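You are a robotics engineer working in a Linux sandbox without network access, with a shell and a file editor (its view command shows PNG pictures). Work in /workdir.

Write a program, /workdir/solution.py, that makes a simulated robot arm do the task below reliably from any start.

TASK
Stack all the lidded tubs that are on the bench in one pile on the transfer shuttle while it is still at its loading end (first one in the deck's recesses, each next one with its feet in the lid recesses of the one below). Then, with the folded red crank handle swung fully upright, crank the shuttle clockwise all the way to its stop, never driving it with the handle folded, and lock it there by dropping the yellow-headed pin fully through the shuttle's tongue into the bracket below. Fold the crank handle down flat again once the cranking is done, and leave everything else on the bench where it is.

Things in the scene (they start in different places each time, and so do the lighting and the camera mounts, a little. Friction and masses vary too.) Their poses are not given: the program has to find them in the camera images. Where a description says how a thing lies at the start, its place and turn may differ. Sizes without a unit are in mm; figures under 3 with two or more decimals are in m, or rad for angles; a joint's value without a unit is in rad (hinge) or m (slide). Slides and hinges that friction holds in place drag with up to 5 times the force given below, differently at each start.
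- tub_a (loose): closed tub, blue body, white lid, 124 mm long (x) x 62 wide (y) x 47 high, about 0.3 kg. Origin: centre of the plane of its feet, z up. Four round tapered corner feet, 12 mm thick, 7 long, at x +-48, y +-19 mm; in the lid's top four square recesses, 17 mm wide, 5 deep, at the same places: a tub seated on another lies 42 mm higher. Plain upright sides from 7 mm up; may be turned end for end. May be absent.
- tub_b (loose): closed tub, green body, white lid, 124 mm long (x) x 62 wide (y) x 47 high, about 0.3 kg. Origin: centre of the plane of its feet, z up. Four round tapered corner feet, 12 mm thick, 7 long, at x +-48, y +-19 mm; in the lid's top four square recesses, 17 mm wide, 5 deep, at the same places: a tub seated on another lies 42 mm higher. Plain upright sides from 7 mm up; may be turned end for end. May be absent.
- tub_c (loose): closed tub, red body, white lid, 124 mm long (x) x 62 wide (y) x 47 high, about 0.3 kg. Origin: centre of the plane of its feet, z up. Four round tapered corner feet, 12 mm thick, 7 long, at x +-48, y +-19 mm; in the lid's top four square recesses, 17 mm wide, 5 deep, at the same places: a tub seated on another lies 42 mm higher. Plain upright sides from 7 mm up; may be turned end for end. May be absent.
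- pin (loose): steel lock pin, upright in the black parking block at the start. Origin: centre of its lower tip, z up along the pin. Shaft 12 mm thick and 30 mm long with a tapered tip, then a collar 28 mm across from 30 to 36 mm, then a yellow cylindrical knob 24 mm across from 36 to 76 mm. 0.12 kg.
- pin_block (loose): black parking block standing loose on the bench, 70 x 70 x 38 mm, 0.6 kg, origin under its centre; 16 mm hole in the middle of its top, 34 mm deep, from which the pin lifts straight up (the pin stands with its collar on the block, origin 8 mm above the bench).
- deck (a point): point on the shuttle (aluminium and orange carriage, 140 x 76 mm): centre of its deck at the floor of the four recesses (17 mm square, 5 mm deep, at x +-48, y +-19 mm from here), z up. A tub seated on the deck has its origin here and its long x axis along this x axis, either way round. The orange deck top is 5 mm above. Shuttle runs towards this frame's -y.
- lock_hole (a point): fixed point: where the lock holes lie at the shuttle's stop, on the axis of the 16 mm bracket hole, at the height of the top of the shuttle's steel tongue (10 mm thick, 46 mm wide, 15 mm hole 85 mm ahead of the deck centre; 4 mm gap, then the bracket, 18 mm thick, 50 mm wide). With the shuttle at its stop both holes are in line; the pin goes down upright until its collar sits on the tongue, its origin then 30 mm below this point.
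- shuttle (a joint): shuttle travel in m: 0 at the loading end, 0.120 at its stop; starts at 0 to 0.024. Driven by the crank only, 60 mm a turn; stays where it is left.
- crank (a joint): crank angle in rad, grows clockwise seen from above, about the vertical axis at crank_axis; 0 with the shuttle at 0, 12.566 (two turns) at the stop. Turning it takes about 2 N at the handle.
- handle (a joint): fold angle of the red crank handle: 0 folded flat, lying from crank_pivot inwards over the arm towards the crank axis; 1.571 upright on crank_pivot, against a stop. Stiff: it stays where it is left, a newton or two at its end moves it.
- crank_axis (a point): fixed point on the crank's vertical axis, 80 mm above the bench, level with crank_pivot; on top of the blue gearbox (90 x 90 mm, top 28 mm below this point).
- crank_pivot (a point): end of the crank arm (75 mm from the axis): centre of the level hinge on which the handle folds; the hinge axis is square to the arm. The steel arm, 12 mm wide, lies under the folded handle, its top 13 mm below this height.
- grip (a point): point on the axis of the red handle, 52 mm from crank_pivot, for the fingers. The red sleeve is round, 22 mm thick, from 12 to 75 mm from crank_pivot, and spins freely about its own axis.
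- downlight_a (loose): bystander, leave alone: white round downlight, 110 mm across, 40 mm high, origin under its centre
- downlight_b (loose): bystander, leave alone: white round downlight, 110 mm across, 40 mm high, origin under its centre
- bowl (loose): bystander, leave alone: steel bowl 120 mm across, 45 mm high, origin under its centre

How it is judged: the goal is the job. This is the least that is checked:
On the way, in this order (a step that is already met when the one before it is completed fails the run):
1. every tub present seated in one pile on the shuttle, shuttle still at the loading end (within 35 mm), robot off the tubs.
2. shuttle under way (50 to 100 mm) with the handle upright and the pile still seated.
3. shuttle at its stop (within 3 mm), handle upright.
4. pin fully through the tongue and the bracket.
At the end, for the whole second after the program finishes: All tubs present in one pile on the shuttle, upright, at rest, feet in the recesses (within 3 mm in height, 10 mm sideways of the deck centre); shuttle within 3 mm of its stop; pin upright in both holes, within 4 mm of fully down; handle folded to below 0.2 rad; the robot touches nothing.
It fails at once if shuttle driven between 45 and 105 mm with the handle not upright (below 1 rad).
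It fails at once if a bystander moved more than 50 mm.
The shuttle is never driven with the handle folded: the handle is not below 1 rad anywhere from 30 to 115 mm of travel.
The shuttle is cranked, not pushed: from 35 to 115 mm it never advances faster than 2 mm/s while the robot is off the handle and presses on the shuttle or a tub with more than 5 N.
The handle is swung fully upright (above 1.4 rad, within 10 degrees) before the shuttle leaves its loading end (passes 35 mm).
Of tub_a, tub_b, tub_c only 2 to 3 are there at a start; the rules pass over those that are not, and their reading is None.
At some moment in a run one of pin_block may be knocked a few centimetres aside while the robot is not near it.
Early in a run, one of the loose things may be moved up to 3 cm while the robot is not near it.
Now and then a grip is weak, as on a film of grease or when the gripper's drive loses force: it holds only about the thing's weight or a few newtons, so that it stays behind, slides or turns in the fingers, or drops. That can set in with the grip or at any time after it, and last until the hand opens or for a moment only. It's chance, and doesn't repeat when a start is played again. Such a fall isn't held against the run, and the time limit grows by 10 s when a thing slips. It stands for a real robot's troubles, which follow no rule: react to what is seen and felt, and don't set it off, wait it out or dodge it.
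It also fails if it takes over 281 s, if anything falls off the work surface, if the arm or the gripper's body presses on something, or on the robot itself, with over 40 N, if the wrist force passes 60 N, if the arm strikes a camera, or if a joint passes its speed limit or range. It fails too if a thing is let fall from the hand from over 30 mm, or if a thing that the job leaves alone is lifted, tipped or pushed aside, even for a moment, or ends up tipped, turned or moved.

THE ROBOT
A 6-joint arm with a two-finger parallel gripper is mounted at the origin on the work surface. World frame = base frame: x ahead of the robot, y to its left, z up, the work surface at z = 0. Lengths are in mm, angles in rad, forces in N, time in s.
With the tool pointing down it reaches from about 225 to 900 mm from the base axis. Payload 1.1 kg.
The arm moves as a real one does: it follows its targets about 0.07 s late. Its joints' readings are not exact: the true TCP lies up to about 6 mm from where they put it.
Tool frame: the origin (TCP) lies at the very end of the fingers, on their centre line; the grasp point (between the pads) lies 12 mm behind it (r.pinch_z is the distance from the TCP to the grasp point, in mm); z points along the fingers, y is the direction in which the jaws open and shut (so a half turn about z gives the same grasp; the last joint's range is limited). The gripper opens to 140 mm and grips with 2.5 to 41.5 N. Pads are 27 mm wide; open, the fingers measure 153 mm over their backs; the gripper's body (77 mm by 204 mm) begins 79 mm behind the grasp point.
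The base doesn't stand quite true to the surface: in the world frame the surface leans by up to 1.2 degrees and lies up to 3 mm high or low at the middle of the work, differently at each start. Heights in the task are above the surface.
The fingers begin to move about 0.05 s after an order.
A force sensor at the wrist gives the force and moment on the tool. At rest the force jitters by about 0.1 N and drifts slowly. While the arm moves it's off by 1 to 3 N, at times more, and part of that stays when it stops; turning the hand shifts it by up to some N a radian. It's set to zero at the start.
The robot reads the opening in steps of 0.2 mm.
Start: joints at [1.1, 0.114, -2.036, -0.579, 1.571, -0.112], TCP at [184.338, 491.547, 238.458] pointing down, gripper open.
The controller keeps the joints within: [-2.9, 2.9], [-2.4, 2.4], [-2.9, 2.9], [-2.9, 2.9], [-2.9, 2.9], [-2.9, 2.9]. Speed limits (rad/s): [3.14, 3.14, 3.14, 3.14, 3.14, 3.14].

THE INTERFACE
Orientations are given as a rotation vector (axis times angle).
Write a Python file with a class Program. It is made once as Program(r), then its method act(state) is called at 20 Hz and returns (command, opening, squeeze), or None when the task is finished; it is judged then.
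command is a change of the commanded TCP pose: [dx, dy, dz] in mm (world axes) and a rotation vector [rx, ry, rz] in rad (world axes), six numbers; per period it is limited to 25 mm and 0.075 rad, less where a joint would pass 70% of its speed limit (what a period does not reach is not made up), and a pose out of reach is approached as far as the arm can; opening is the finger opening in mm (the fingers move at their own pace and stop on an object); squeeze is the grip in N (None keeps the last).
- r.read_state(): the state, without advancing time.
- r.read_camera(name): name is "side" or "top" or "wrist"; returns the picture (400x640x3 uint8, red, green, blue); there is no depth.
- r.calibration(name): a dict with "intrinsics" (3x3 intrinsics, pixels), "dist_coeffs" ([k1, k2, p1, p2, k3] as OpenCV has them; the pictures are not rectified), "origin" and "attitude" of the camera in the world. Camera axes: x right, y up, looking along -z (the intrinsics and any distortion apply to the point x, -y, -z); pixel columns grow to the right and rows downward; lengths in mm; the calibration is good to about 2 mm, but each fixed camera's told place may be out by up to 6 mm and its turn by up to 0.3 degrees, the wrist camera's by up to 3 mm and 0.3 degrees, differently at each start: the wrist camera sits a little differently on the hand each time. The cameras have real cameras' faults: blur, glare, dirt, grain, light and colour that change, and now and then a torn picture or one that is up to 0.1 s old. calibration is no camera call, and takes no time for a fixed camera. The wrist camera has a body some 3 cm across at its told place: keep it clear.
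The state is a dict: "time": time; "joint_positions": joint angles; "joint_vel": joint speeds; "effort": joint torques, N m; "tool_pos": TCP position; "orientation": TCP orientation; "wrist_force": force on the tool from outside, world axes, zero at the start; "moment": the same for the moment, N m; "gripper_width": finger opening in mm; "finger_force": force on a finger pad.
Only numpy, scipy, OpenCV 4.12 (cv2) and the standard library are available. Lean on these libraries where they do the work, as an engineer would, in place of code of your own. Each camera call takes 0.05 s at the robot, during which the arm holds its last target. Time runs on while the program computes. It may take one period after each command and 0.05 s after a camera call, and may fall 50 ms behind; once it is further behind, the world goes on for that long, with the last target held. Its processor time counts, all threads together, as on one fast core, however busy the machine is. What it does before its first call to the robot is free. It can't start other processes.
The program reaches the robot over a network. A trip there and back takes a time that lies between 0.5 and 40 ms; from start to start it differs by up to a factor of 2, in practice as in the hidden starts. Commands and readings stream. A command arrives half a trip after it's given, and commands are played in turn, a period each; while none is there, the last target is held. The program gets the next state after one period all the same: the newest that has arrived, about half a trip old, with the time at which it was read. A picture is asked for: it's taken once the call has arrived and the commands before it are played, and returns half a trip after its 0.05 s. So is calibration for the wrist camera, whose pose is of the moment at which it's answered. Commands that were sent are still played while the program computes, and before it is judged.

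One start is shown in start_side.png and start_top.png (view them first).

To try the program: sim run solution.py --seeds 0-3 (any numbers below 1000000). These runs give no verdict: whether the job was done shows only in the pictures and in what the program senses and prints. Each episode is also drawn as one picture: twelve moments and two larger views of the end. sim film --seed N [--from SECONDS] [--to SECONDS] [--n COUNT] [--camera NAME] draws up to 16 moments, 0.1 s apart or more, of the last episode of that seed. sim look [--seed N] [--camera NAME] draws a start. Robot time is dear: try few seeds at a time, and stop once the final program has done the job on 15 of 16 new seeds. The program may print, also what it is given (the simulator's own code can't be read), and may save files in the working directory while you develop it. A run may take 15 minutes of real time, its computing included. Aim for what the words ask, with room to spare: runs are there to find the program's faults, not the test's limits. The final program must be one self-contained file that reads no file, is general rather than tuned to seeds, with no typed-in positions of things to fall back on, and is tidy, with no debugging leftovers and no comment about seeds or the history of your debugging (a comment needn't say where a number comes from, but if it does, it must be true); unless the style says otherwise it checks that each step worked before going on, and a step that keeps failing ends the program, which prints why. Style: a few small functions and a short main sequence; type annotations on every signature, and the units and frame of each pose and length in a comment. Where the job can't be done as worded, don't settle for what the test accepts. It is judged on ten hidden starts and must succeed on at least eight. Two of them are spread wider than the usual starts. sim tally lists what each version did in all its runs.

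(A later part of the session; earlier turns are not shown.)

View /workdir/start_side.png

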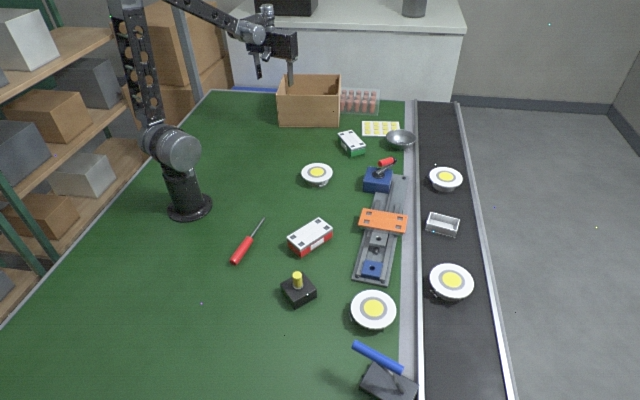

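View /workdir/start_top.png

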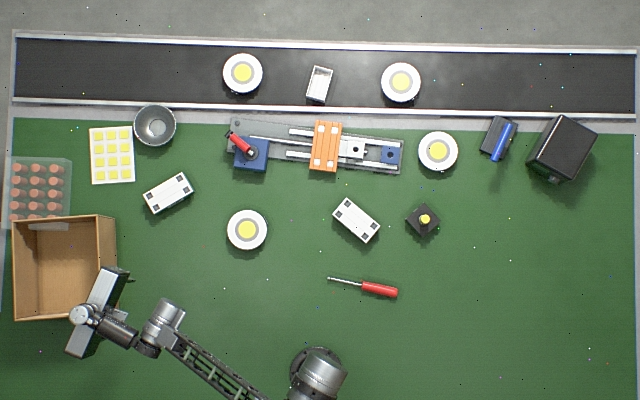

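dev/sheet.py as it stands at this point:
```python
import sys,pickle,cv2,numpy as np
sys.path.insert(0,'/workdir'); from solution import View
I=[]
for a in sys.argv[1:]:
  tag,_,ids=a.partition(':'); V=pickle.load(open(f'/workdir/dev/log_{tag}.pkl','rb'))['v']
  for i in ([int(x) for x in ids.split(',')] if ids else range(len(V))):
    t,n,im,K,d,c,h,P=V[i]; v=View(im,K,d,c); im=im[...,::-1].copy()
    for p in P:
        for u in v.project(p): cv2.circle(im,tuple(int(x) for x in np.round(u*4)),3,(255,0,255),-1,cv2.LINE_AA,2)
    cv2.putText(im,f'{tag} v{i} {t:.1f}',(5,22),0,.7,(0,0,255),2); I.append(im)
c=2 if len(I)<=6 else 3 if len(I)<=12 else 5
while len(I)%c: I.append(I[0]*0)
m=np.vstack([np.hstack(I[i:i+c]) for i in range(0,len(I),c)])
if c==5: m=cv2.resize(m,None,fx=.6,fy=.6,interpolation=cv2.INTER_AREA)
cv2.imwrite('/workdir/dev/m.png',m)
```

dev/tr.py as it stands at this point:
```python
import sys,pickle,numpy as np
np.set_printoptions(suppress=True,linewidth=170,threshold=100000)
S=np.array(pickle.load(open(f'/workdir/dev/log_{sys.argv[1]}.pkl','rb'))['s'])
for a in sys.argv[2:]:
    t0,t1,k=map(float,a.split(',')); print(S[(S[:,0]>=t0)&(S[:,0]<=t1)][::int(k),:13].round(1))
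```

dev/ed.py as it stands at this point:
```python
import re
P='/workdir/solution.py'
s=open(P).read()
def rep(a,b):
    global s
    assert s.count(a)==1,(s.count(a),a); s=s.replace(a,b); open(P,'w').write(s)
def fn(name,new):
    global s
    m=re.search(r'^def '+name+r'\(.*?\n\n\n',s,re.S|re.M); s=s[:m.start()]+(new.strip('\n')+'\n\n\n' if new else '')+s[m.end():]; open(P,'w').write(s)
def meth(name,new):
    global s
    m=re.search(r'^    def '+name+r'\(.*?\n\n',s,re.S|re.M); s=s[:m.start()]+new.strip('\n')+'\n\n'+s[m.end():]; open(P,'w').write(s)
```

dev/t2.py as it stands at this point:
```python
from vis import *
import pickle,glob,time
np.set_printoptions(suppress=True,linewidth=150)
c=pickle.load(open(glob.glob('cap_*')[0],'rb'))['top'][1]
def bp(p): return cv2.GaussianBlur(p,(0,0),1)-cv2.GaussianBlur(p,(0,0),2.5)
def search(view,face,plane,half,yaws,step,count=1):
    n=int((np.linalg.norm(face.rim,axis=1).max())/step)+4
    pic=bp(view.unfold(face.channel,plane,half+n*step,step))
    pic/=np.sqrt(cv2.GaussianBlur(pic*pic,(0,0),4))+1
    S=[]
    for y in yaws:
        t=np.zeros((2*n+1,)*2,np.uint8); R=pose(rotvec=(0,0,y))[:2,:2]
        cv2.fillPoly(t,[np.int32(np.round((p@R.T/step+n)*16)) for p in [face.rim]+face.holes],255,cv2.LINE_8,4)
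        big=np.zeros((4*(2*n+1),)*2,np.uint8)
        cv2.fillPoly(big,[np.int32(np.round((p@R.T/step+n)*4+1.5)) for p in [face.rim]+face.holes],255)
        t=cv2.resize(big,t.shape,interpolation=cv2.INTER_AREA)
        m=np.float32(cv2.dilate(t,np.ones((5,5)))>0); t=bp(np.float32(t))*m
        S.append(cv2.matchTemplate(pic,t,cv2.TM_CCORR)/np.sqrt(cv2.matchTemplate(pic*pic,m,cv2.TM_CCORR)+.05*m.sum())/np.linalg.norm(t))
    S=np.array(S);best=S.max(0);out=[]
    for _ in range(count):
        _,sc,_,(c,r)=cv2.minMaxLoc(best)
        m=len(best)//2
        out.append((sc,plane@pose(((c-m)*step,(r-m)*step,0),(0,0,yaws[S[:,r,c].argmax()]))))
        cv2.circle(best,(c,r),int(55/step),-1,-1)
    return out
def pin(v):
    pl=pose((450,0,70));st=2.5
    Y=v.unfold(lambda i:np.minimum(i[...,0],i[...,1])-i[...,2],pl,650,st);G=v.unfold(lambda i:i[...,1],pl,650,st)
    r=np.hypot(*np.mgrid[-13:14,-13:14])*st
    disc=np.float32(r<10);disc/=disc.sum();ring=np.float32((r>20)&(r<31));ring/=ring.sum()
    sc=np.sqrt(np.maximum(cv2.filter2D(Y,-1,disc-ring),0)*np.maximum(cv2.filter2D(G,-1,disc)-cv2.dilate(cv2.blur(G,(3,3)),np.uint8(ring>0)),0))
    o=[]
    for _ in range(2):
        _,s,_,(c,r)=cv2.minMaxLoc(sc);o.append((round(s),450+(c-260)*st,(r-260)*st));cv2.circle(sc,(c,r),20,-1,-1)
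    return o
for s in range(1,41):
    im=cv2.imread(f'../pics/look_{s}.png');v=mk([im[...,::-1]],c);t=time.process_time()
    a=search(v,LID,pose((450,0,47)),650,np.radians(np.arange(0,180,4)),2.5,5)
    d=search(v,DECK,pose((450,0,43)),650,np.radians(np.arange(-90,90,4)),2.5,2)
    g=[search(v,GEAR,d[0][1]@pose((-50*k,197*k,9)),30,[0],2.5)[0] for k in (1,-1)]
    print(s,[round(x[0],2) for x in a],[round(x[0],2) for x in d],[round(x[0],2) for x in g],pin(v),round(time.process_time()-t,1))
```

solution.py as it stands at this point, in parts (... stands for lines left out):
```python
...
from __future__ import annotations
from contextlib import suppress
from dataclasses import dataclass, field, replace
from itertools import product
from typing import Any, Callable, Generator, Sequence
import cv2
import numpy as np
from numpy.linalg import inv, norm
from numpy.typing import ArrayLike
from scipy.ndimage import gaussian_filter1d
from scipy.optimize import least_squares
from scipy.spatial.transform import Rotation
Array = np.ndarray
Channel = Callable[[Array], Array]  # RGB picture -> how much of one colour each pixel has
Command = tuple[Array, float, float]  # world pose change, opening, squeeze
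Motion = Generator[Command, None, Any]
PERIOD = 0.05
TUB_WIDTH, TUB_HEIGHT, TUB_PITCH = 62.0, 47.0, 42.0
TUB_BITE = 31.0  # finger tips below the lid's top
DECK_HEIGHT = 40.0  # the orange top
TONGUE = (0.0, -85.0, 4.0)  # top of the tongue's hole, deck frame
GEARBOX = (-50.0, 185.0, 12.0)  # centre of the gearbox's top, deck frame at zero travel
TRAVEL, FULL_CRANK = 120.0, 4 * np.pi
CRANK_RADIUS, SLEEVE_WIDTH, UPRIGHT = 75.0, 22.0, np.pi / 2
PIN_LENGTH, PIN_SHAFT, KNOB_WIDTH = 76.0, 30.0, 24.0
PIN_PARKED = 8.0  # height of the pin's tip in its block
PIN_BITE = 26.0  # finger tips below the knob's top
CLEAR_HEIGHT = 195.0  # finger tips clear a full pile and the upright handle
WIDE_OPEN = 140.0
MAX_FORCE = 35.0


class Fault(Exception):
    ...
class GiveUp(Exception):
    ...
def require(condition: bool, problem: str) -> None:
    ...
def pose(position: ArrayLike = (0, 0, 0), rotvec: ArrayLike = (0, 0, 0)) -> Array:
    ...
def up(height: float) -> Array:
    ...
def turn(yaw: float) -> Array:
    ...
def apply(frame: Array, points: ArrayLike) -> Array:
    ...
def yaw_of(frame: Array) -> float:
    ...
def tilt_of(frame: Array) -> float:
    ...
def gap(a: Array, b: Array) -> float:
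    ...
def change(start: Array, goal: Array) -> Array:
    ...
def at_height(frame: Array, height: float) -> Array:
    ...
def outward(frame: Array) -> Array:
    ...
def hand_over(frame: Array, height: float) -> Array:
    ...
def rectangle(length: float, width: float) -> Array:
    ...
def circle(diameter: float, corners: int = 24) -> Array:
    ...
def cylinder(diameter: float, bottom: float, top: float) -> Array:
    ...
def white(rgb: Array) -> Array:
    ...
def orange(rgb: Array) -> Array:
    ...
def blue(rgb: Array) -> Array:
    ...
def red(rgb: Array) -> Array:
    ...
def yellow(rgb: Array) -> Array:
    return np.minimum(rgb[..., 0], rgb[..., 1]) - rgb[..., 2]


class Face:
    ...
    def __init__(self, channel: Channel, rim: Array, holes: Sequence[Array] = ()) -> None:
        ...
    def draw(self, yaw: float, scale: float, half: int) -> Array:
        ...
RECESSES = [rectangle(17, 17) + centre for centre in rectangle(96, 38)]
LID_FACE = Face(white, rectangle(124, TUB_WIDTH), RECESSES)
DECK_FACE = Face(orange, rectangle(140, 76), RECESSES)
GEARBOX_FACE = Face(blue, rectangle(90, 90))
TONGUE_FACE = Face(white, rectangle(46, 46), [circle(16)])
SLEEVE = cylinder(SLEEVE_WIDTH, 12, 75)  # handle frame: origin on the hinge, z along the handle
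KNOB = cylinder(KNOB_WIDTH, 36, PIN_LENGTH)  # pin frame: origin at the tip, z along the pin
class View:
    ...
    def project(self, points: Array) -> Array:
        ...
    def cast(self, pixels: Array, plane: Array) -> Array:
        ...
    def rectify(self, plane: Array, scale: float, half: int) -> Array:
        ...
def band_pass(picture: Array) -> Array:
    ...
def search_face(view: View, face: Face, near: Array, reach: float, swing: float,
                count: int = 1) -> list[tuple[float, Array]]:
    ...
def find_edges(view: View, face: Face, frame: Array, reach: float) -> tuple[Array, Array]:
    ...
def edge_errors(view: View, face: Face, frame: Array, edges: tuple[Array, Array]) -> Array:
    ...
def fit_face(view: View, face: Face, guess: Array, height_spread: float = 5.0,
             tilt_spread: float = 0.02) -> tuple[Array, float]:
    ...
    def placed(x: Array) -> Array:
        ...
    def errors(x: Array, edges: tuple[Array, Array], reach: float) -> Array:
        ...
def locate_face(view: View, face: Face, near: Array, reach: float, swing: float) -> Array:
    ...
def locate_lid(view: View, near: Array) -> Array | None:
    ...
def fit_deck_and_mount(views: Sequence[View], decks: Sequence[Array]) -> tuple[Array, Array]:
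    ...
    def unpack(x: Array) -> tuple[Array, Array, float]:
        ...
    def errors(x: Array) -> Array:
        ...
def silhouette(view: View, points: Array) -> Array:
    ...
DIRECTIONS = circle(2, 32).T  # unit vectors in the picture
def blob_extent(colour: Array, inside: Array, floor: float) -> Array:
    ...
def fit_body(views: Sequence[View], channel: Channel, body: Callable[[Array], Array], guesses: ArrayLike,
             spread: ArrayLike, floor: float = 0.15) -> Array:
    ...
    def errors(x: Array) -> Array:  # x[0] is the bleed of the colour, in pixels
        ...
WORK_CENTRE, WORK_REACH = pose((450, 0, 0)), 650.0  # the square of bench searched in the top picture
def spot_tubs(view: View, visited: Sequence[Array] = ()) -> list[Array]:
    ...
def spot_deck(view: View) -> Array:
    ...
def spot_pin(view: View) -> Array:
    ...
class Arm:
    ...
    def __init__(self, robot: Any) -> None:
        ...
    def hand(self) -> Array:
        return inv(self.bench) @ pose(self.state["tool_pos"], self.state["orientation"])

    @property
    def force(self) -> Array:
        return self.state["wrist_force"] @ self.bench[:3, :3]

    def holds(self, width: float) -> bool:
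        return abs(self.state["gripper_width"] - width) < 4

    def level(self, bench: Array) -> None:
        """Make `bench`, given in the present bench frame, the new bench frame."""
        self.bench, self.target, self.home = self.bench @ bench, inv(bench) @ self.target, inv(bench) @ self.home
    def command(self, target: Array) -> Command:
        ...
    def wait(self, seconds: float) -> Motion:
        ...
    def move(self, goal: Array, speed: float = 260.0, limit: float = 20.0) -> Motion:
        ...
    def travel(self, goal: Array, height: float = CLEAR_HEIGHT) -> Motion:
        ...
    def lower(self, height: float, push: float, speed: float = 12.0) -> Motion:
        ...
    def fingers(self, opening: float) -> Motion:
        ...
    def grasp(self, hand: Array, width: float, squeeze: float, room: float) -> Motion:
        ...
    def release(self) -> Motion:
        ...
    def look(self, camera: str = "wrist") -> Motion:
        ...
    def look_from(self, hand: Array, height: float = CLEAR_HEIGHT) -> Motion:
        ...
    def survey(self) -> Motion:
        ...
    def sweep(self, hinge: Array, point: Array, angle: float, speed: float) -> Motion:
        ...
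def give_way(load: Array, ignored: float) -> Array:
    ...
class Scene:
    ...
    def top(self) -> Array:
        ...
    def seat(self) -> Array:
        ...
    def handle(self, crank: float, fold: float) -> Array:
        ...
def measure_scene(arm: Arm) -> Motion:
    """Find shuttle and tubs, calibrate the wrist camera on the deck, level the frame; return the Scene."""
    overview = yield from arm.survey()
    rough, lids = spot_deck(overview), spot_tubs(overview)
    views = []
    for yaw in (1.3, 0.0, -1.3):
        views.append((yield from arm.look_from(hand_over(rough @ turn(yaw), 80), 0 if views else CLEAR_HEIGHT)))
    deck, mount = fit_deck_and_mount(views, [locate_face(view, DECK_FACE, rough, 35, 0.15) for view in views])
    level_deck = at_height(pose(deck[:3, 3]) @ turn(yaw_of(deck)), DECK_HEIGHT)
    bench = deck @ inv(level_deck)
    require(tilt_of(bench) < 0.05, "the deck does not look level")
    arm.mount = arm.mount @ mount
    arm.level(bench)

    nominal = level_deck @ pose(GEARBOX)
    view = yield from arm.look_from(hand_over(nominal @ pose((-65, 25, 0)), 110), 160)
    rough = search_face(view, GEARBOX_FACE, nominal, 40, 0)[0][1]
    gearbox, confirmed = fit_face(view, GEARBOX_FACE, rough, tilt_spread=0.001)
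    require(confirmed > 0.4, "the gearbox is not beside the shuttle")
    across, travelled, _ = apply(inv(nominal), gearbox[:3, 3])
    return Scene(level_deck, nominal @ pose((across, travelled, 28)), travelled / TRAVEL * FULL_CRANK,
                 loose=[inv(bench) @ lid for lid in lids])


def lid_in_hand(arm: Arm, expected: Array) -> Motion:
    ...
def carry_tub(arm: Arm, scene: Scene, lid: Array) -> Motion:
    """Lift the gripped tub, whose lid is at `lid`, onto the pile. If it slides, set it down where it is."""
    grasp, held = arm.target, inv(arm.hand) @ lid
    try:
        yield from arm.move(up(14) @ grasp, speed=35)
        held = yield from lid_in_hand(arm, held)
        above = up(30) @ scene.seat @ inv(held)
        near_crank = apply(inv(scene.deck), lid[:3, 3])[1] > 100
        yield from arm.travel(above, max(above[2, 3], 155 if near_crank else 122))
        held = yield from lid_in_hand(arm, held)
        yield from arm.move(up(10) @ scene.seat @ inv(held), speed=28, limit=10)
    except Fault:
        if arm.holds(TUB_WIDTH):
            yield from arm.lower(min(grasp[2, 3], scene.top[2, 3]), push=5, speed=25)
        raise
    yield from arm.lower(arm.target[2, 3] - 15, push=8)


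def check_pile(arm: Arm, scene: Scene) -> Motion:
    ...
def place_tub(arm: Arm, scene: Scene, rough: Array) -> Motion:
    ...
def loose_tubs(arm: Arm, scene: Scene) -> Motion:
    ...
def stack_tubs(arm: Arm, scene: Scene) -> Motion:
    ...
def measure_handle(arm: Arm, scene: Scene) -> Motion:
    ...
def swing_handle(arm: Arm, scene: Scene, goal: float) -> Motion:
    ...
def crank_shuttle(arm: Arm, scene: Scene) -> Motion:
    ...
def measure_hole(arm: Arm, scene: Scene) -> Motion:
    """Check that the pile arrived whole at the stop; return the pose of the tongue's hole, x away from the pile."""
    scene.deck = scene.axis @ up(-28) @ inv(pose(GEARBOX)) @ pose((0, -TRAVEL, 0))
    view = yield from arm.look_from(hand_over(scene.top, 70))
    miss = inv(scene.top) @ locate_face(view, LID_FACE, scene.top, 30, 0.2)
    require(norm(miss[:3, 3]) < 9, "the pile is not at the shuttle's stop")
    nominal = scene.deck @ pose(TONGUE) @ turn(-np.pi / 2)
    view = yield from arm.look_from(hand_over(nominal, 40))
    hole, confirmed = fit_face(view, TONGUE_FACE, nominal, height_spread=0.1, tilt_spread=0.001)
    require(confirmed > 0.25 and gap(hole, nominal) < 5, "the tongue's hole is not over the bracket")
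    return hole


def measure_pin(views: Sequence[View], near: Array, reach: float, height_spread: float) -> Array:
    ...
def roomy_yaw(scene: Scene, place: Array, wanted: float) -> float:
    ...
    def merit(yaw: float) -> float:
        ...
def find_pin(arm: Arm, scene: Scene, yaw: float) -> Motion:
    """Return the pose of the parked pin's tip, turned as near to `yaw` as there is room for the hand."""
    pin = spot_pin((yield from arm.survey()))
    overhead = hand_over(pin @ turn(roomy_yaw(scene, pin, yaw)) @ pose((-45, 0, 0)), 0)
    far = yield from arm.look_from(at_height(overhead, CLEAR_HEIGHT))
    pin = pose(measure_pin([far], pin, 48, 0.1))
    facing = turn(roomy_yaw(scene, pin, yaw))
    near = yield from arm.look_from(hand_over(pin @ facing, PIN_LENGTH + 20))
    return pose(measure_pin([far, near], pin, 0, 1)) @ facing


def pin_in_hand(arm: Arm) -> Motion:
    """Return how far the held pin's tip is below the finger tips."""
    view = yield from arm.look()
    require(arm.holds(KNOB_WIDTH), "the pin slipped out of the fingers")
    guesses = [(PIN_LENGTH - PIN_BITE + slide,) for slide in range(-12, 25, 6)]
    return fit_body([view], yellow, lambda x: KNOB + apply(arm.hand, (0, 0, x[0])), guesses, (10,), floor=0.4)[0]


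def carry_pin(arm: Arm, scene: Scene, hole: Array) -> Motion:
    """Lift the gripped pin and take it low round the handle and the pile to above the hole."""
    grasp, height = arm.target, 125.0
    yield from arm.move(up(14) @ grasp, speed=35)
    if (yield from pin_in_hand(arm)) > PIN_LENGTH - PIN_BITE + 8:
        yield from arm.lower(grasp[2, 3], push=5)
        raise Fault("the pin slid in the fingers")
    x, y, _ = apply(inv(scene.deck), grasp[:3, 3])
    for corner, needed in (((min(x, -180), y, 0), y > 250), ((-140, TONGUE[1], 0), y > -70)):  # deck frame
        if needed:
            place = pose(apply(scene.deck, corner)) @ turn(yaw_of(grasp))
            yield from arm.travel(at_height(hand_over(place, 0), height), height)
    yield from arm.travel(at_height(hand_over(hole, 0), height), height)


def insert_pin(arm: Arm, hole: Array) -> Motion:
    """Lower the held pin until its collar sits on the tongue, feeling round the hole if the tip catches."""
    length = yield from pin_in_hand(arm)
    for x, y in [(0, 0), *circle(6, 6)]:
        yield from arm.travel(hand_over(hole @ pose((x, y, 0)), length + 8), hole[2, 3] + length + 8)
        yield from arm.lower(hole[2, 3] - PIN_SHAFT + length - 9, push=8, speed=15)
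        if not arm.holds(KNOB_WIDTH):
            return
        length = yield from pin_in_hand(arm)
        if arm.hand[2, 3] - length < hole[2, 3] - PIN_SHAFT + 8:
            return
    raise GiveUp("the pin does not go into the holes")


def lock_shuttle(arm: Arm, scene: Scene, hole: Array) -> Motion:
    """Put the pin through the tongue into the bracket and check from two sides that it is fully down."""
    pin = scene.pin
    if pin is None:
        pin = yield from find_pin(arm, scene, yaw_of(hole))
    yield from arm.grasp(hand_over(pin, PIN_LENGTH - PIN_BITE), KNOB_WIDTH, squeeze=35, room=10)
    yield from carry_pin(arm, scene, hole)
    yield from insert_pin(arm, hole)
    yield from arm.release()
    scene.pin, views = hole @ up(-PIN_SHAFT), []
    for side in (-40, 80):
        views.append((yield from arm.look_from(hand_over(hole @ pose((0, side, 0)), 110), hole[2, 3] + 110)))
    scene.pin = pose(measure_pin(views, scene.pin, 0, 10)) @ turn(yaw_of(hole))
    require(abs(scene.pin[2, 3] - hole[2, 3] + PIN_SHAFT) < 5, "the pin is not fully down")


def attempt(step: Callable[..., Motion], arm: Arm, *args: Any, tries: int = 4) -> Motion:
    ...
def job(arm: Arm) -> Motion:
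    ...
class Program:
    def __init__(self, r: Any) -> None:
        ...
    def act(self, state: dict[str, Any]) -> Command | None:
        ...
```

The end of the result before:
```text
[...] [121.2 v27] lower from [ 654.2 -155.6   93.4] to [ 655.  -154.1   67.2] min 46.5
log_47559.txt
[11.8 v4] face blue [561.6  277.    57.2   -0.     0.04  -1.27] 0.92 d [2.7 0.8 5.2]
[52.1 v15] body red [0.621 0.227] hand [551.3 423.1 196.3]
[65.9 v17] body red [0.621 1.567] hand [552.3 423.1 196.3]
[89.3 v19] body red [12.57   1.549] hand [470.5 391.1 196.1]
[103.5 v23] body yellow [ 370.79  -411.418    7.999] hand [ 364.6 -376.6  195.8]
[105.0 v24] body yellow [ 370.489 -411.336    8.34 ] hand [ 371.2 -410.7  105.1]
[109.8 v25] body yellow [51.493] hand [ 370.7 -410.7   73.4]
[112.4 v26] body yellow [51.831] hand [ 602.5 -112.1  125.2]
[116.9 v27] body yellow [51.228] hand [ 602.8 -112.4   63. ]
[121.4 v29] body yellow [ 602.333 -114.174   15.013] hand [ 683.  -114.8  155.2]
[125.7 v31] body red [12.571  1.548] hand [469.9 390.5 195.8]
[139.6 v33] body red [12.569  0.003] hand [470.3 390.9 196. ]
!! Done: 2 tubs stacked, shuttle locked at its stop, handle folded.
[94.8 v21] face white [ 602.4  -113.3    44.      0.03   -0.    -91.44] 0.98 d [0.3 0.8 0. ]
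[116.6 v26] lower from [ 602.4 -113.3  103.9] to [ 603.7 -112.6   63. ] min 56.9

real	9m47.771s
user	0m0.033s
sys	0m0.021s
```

```bash
cd /workdir; python3 dev/sheet.py 72700:26,27,21 27636:27,21,4 47559:4 74600:4,25 19312:29,30 46140:21; python3 dev/tr.py 46140 112.4,114,3 116,118.6,4;  python3 dev/tr.py 74600 19.3,20.3,2; grep -A4 'WEAK end' dev/log_74600.txt; python3 -c "
import pickle,numpy as np
S=np.array(pickle.load(open('dev/log_59522.pkl','rb'))['s']);F=np.linalg.norm(S[:,7:10],axis=1);print(S[F>20,0].round(1))"
```

View /workdir/dev/m.png

View /workdir/pics/film_15_5.png

```text
[[ 112.4  389.7 -187.   102.9  388.8 -186.4   74.2   -0.2   -1.1   -2.8   23.4   35.     0. ]
 [ 112.6  389.7 -187.   123.4  389.8 -187.    99.7   -0.6   -0.2   -2.2   23.4   35.     0. ]
 [ 112.7  396.6 -187.6  125.   391.8 -188.3  122.8   -0.2   -0.    -0.5   23.6   15.6    0. ]
 [ 112.9  429.9 -190.1  125.   397.8 -188.7  123.8   -1.2    0.9   -1.7   23.6   15.5    0. ]
 [ 113.   481.6 -193.9  125.   430.6 -191.2  122.    -0.    -0.4   -0.2   23.6   15.5    0. ]
 [ 113.2  536.  -198.   125.   482.5 -195.2  120.9   -0.1   -1.7   -1.8   23.6   15.5    0. ]
 [ 113.3  576.9 -201.1  125.   537.1 -199.2  119.6    1.3    1.    -0.6   23.6   15.5    0. ]
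 [ 113.5  592.1 -202.2  125.   578.  -202.2  118.4    1.5   -0.9   -1.9   23.6   15.5    0. ]
 [ 113.6  592.1 -202.2  125.   593.1 -203.2  118.     0.9   -0.9   -1.4   23.6   15.5    0. ]
 [ 113.8  592.1 -202.2  125.   593.1 -203.1  119.5    0.6   -0.5   -1.4   23.6   15.5    0. ]]
[[ 116.   592.1 -202.2   83.5  592.8 -202.4   81.2    0.4    0.1   -1.1   23.6   15.5    0. ]
 [ 116.2  592.1 -202.2   80.5  592.8 -202.3   78.2    0.1    0.3   -1.    23.6   15.5    0. ]
 [ 116.4  592.1 -202.2   77.5  592.7 -202.3   75.2    0.1   -0.6   -1.3   23.6   15.5    0. ]
 [ 116.6  592.1 -202.2   74.5  592.7 -202.3   72.2    0.6   -0.3   -0.9   23.6   15.5    0. ]
 [ 116.8  592.1 -202.2   71.5  592.6 -202.3   69.2    0.4   -0.2   -1.1   23.6   15.5    0. ]
 [ 117.   592.1 -202.2   68.5  592.6 -202.3   66.2    0.4   -0.3   -1.    23.6   15.5    0. ]
 [ 117.2  592.1 -202.2   65.5  592.5 -202.3   63.2    0.5   -0.3   -0.8   23.6   15.5    0. ]
 [ 117.4  592.1 -202.2   62.5  592.5 -202.2   60.2    0.5   -0.2   -0.5   23.6   15.5    0. ]
 [ 117.6  592.1 -202.2   59.5  593.  -202.5   58.    -0.1   -0.2    2.1   23.6   15.5    0. ]
 [ 117.8  592.1 -202.2   56.5  593.  -202.5   54.8    0.9   -0.2    1.4   23.6   15.5    0. ]
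 [ 118.   592.1 -202.2   56.5  592.6 -202.3   52.     1.    -0.3    1.6   23.6   15.5    0. ]
 [ 118.2  592.1 -202.2   56.7  592.5 -202.2   52.     1.2   -0.3    1.7   23.6   15.5    0. ]
 [ 118.4  592.1 -202.2   56.7  592.5 -202.2   52.     1.1   -0.2    1.8   23.6   15.5    0. ]]
[[  19.3  454.3 -170.4   18.8  454.7 -170.1   20.4    1.1    0.2   -0.9   61.9   35.     0. ]
 [  19.4  454.3 -170.4   18.8  454.7 -170.1   20.4    0.2    0.3   -0.5   61.9   35.     0. ]
 [  19.5  454.3 -170.4   18.8  454.7 -170.1   20.4    0.2    0.5    0.1   61.9   19.     0. ]
 [  19.6  454.3 -170.4   20.5  454.7 -170.1   20.4    0.1    0.2   -0.2   61.9   15.7    0. ]
 [  19.7  454.3 -170.4   24.6  454.6 -170.    20.7    0.8    0.    -1.1   61.9   15.7    0. ]
 [  19.8  454.3 -170.4   29.3  454.2 -169.8   23.4    0.8    0.2   -1.5   61.9   15.7    0. ]
 [  19.9  454.3 -170.4   32.4  454.  -169.7   28.4   -0.4    0.2   -4.3   61.9   35.     0. ]
 [  20.   454.3 -170.4   32.8  454.  -169.8   32.8   -0.     0.9   -3.    61.9   35.     0. ]
 [  20.1  454.3 -170.4   32.8  454.  -169.9   34.6    0.     0.1   -3.2   61.9   35.     0. ]
 [  20.2  454.3 -170.4   32.8  453.9 -170.    34.5    0.1    0.2   -3.8   61.9   35.     0. ]]
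[19.9 v5] WEAK end 8 61.91
[20.4 v6] face white [ 453.7  -170.2    56.9    -0.74   -0.17  -99.32] 0.8 d [ 0.1 -0.4 -7. ]
[23.9 v7] face white [580.9   17.3  111.9    0.19  -0.03  -4.18] 0.74 d [-0.6 -0.3 -0.1]
[26.5 v7] lower from [581.6  17.6  68.2] to [583.1  17.6  58.6] min 53.2
[28.9 v8] face white [582.9   17.9   82.3   -0.16  -0.46  -4.23] 0.98 d [1.3 0.5 0.3]
[116.6 116.6 116.7 116.7 116.8 116.8]
```

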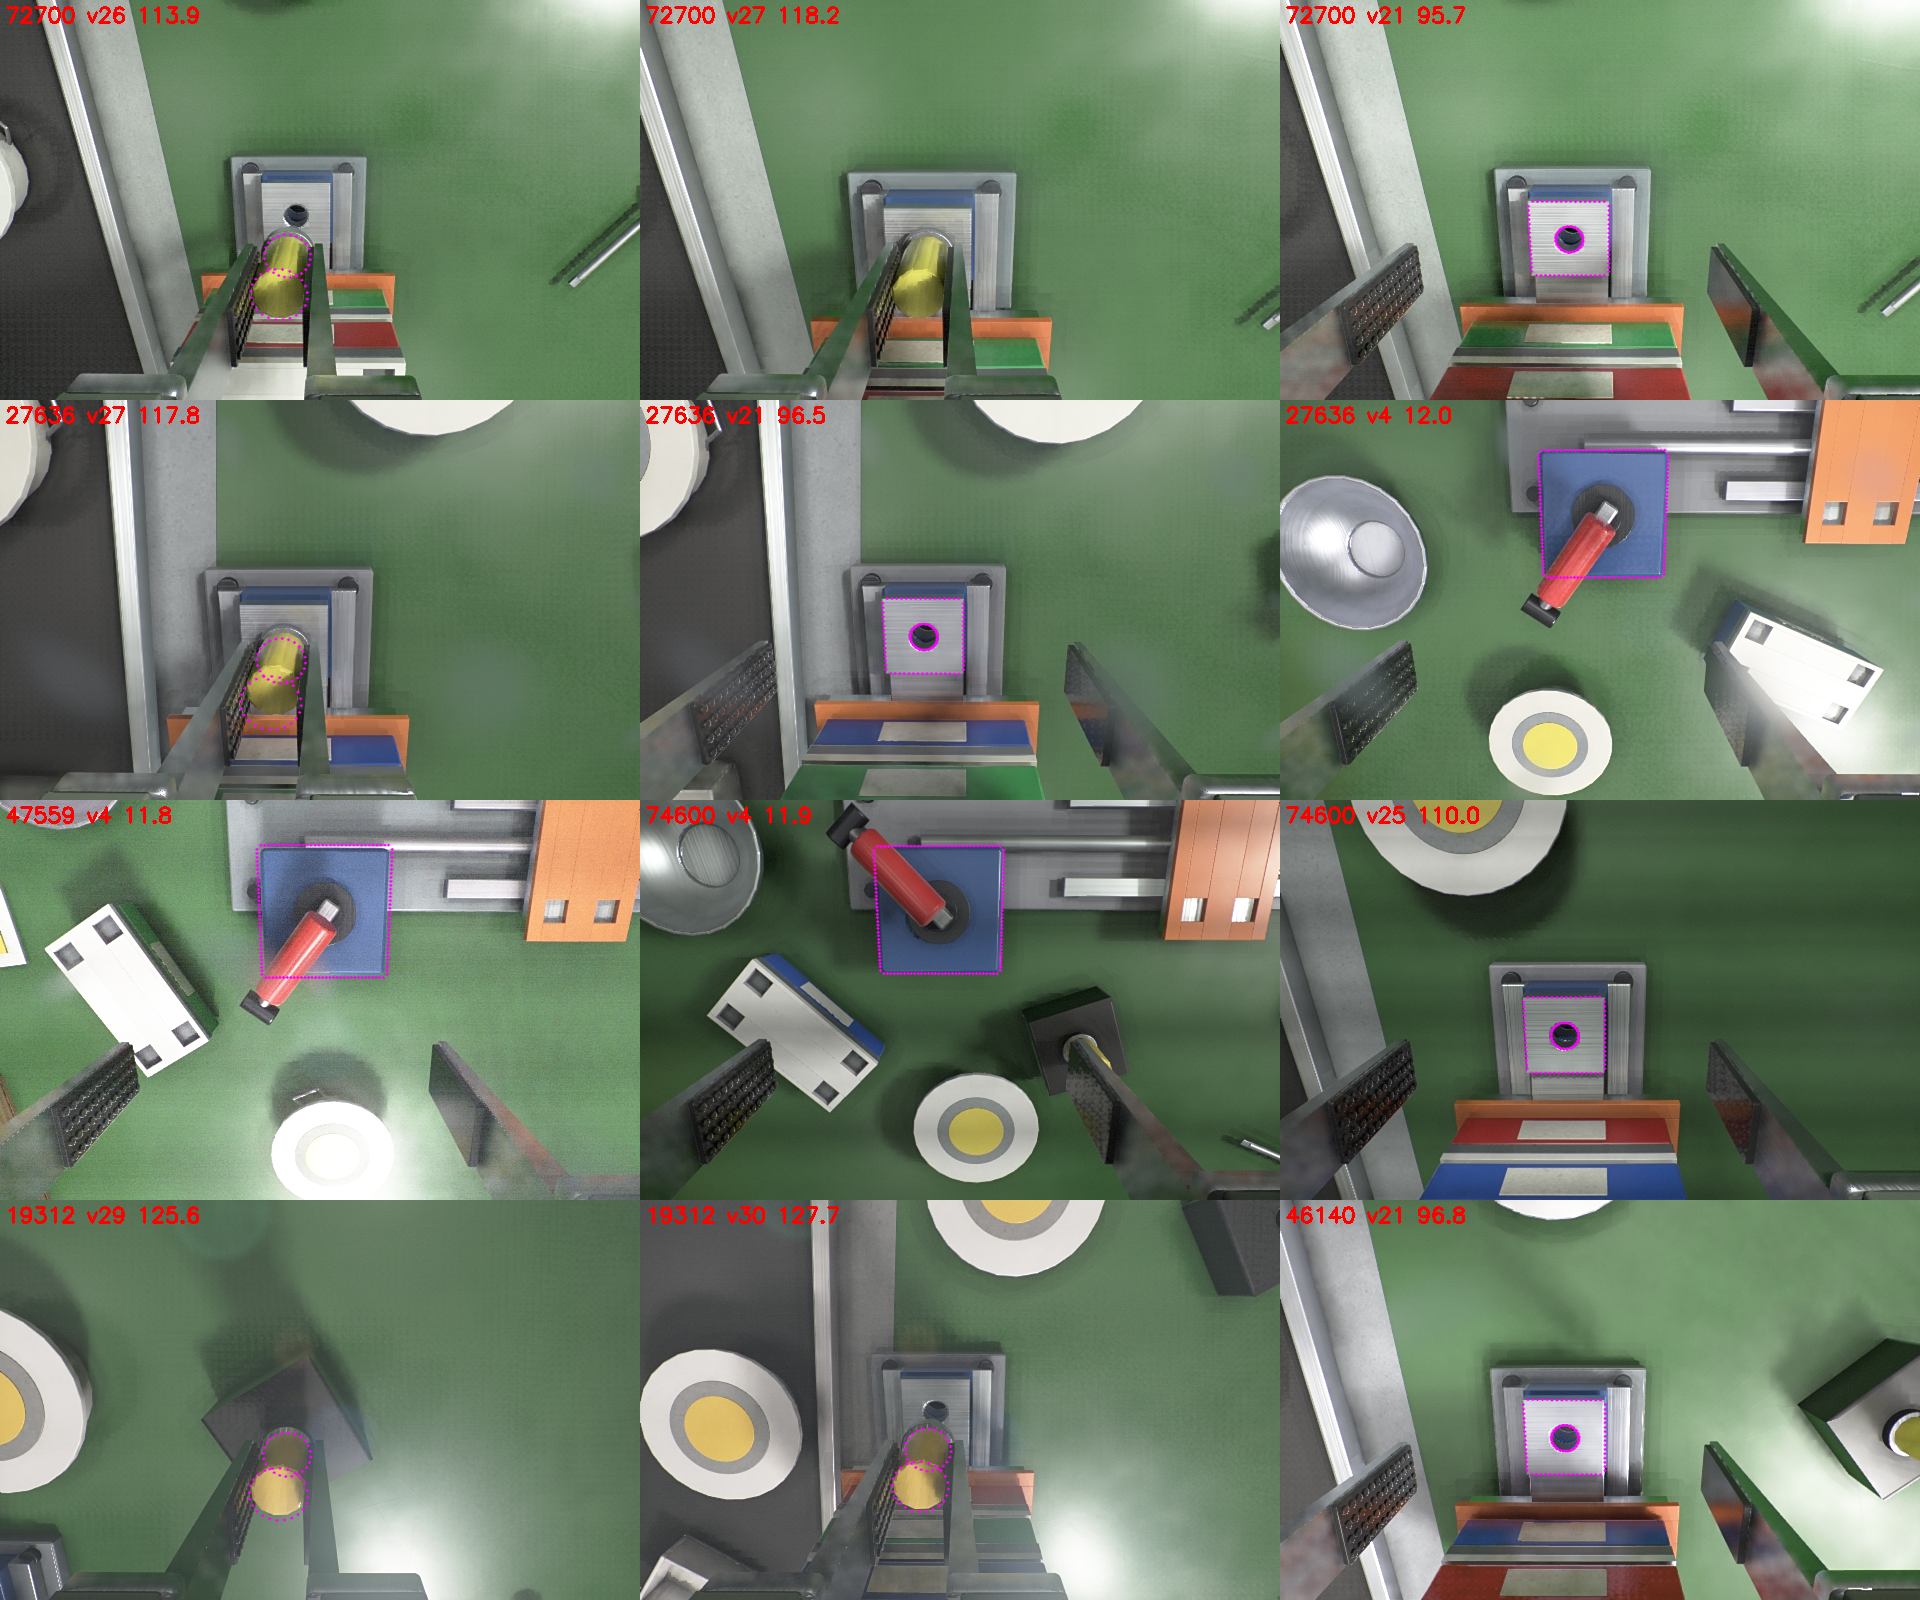

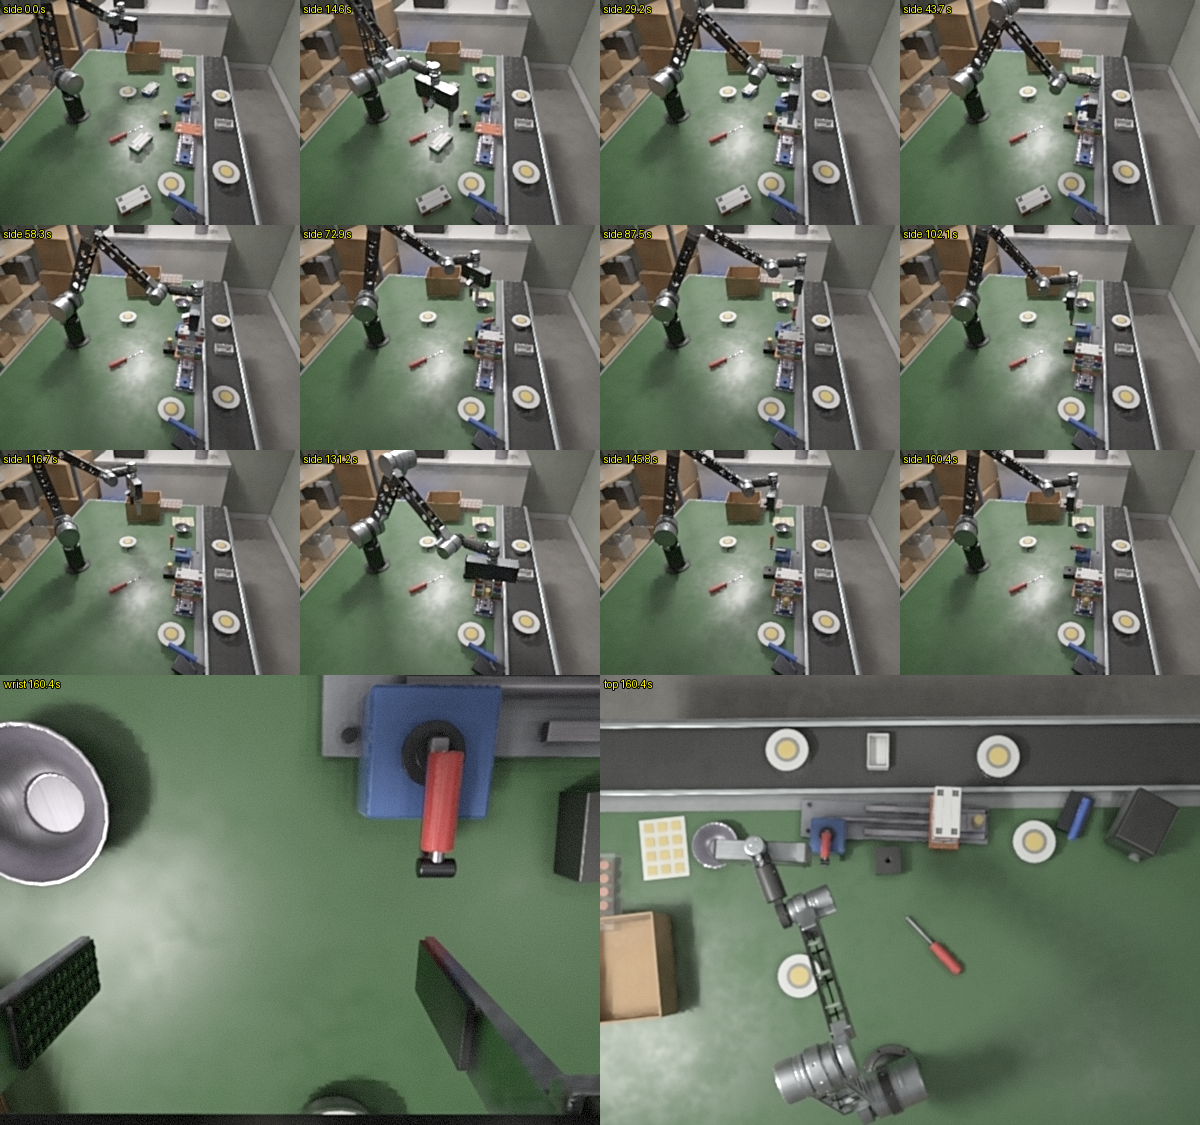

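```bash
cd /workdir/dev; cat > e3.py <<'E'
from ed import *
rep('''    return np.minimum(rgb[..., 0], rgb[..., 1]) - rgb[..., 2]
''','''    return np.minimum(rgb[..., 0], rgb[..., 1]) - rgb[..., 2] - 0.7 * (rgb[..., 0] - rgb[..., 1]).clip(0)
''')
rep('height_spread=0.1, tilt_spread=0.001','height_spread=0, tilt_spread=0')
rep('rough, tilt_spread=0.001','rough, tilt_spread=0')
rep('pin, 48, 0.1)','pin, 48, 0)')
rep('push=8, speed=15)','push=7)')
rep('''    def holds(self''','''    @property
    def grip_is_firm(self) -> bool:
        return self.state["finger_force"] > 0.75 * self.squeeze

    def holds(self''')
rep('''        held = yield from lid_in_hand(arm, held)
        above =''','''        held = yield from lid_in_hand(arm, held)
        require(arm.grip_is_firm, "the grip on the tub is weak")
        above =''')
rep('PIN_BITE = 26.0  # finger tips below the knob\'s top','PIN_HANG = 50.0  # the gripped pin\'s tip below the finger tips')
fn('pin_in_hand','''
def pin_in_hand(arm: Arm, hang: float) -> Motion:
    """Return how far the held pin's tip is below the finger tips, or the last known `hang` if the picture is unclear."""
    view = yield from arm.look()
    require(arm.holds(KNOB_WIDTH), "the pin slipped out of the fingers")
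    guesses = [(PIN_HANG + slide,) for slide in range(-18, 25, 6)]
    with suppress(Fault):
        hang = fit_body([view], yellow, lambda x: KNOB + apply(arm.hand, (0, 0, x[0])), guesses, (10,), floor=0.3)[0]
    return hang
''')
fn('carry_pin','''
def carry_pin(arm: Arm, scene: Scene, hole: Array) -> Motion:
    """Take the gripped pin low round the handle and the pile to above the hole; on a fault, put it back."""
    grasp, height = arm.target, 128.0
    x, y, _ = apply(inv(scene.deck), grasp[:3, 3])
    corners = [(min(x, -180), y, 0)] * int(y > 250) + [(-140, TONGUE[1], 0)] * int(y > -70)  # deck frame
    try:
        yield from arm.move(up(14) @ grasp, speed=35)
        hang = yield from pin_in_hand(arm, PIN_HANG)
        require(hang < PIN_HANG + 9 and arm.grip_is_firm, "the grip on the pin is weak")
        for corner in corners:
            place = pose(apply(scene.deck, corner)) @ turn(yaw_of(grasp))
            yield from arm.travel(at_height(hand_over(place, 0), height), height)
        yield from arm.travel(at_height(hand_over(hole, 0), height), height)
    except Fault:
        if arm.holds(KNOB_WIDTH):
            yield from arm.travel(at_height(grasp, arm.target[2, 3]), CLEAR_HEIGHT + PIN_HANG)
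            yield from arm.lower(grasp[2, 3], push=5)
        raise
''')
fn('insert_pin','''
def insert_pin(arm: Arm, hole: Array) -> Motion:
    """Lower the held pin until its collar sits on the tongue, feeling round the hole if the tip catches."""
    hang, bottom = (yield from pin_in_hand(arm, PIN_HANG)), hole[2, 3] - PIN_SHAFT
    for x, y in [(0, 0), *circle(6, 6)]:
        above = hand_over(hole @ pose((x, y, 0)), hang + 10)
        yield from arm.travel(above, above[2, 3])
        yield from arm.lower(bottom + hang - 9, push=7)
        if not arm.holds(KNOB_WIDTH):
            return
        hang = yield from pin_in_hand(arm, hang)
        if arm.hand[2, 3] - hang < bottom + 9:
            return
    raise GiveUp("the pin does not go into the holes")
''')
rep('hand_over(pin, PIN_LENGTH - PIN_BITE)','hand_over(pin, PIN_HANG)')
E
python3 e3.py; cat > t4.py <<'E'
import sys,pickle,glob,re;sys.path.insert(0,'..')
import solution as S
from solution import *
np.set_printoptions(suppress=True,linewidth=170)
ls=S.least_squares;R=[]
def l(*a,**k): R.append(ls(*a,**k));return R[-1]
S.least_squares=l
for f in sorted(glob.glob('log_*.txt')):
    if '99787' in f: continue
    V=pickle.load(open(f[:-3]+'pkl','rb'))['v'];mk=lambda i:View(np.float32(V[i][2]),*V[i][3:6]);o=[]
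    L=[(int(a),np.array(b.split(),float)) for a,b in re.findall(r'v(\d+)\] body yellow \[(.*?)\]',open(f).read())]
    if '72700' in f: L.append((27,np.array([51.])))
    for n,(i,x) in enumerate(L):
        try:
            if len(x)==1: y=fit_body([mk(i)],yellow,lambda x:KNOB+apply(V[i][6],(0,0,x[0])),[(50+s,) for s in range(-18,25,6)],(10,),floor=.3)
            elif n==0: y=measure_pin([mk(i)],pose(x+[17,-9,0]),48,0)-x
            elif '65672' in f: continue
            else: y=measure_pin([mk(i-1),mk(i)],pose(x),0,1 if n==1 else 10)-x
            o.append(f'{y.round(1)} b{R[-1].x[0]:.1f} m{np.median(abs(R[-1].fun)):.1f}')
        except Fault as e: o.append('FAULT')
    if o: print(f,*o,sep=' | ')
c=pickle.load(open(glob.glob('cap_*')[0],'rb'))['top'][1]
print([tuple(spot_pin(View(np.float32(cv2.imread(f'../pics/look_{s}.png')[...,::-1]),c['intrinsics'],c['dist_coeffs'],pose(c['origin'],c['attitude'])@pose(rotvec=(np.pi,0,0))))[:2,3].astype(int).tolist()) for s in range(1,41)])
E
python3 t4.py
```

```text
log_19312.txt | [ 0.  -0.1  0. ] b-2.2 m0.7 | [ 0.   0.1 -0.5] b-1.6 m0.4 | [49.4] b-2.0 m0.4 | [55.2] b-1.8 m0.6 | [55.] b-1.9 m0.5 | [ 0.  -0.   0.1] b-1.4 m0.5
log_27636.txt | [-0. -0.  0.] b-0.7 m0.1 | [-0.1 -0.2  0.5] b-1.0 m0.2 | [52.] b-1.7 m0.4 | [52.3] b-1.8 m0.4 | [51.9] b-2.1 m0.4 | [51.5] b-2.0 m0.4 | [ 0.  0. -0.] b-1.4 m0.3
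log_46140.txt | [-0.  0.  0.] b-1.7 m0.5 | [ 0.   0.1 -0.4] b-1.3 m0.4 | [50.5] b-1.6 m0.6 | [50.3] b-1.5 m0.5 | [43.1] b-1.8 m0.3 | [ 0.   0.  -0.1] b-1.2 m0.3
log_47559.txt | [0.2 0.2 0. ] b-1.7 m0.6 | [0.1 0.1 0.1] b-1.5 m0.5 | [51.2] b-0.8 m0.4 | [51.7] b-0.9 m0.8 | [51.5] b-1.1 m0.5 | [-0.  -0.1  0.7] b-1.8 m0.3
log_59522.txt | [ 0. -0.  0.] b-2.3 m0.7 | [ 0.1  0.2 -0.5] b-1.6 m0.5 | [57.] b-1.4 m0.9 | [56.9] b-1.1 m1.0 | [56.] b-1.5 m1.1 | [-0. -0.  0.] b-2.0 m0.4
log_65672.txt | [0. 0. 0.] b-2.1 m0.8
log_72700.txt | [0. 0. 0.] b-0.5 m0.3 | [ 0.   0.1 -0.3] b-0.7 m0.4 | [51.] b-1.2 m1.2 | [51.4] b-1.8 m0.4 | [51.6] b-1.9 m0.5
log_74600.txt | [-0.1 -0.2  0. ] b-0.9 m0.2 | [-0.  -0.1  0.1] b-1.2 m0.3 | [51.2] b-1.5 m0.3 | [51.2] b-1.5 m0.4 | [53.6] b-1.6 m0.4 | [ 0. -0. -0.] b-1.2 m0.3
log_92284.txt | [ 0.1 -0.1  0. ] b-2.2 m0.6 | [ 0.1  0.3 -0.4] b-1.7 m0.4 | [50.7] b-2.0 m0.7 | [51.4] b-1.6 m0.6 | [51.3] b-1.7 m1.0 | [-0.1  0.2  0.4] b-1.9 m0.3
[(335, 377), (467, -317), (417, -170), (497, 282), (537, 5), (352, -437), (445, -255), (362, -232), (480, -285), (382, -227), (330, 290), (422, 102), (405, -372), (502, -147), (462, -147), (485, 17), (440, 412), (612, 155), (457, -217), (380, -350), (510, -270), (462, -117), (347, -285), (450, 65), (532, -247), (475, -145), (422, -460), (437, -72), (477, -262), (505, -365), (402, 447), (535, -132), (452, -130), (407, -182), (387, -232), (350, -277), (420, -490), (375, 302), (335, 390), (327, -360)]
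```

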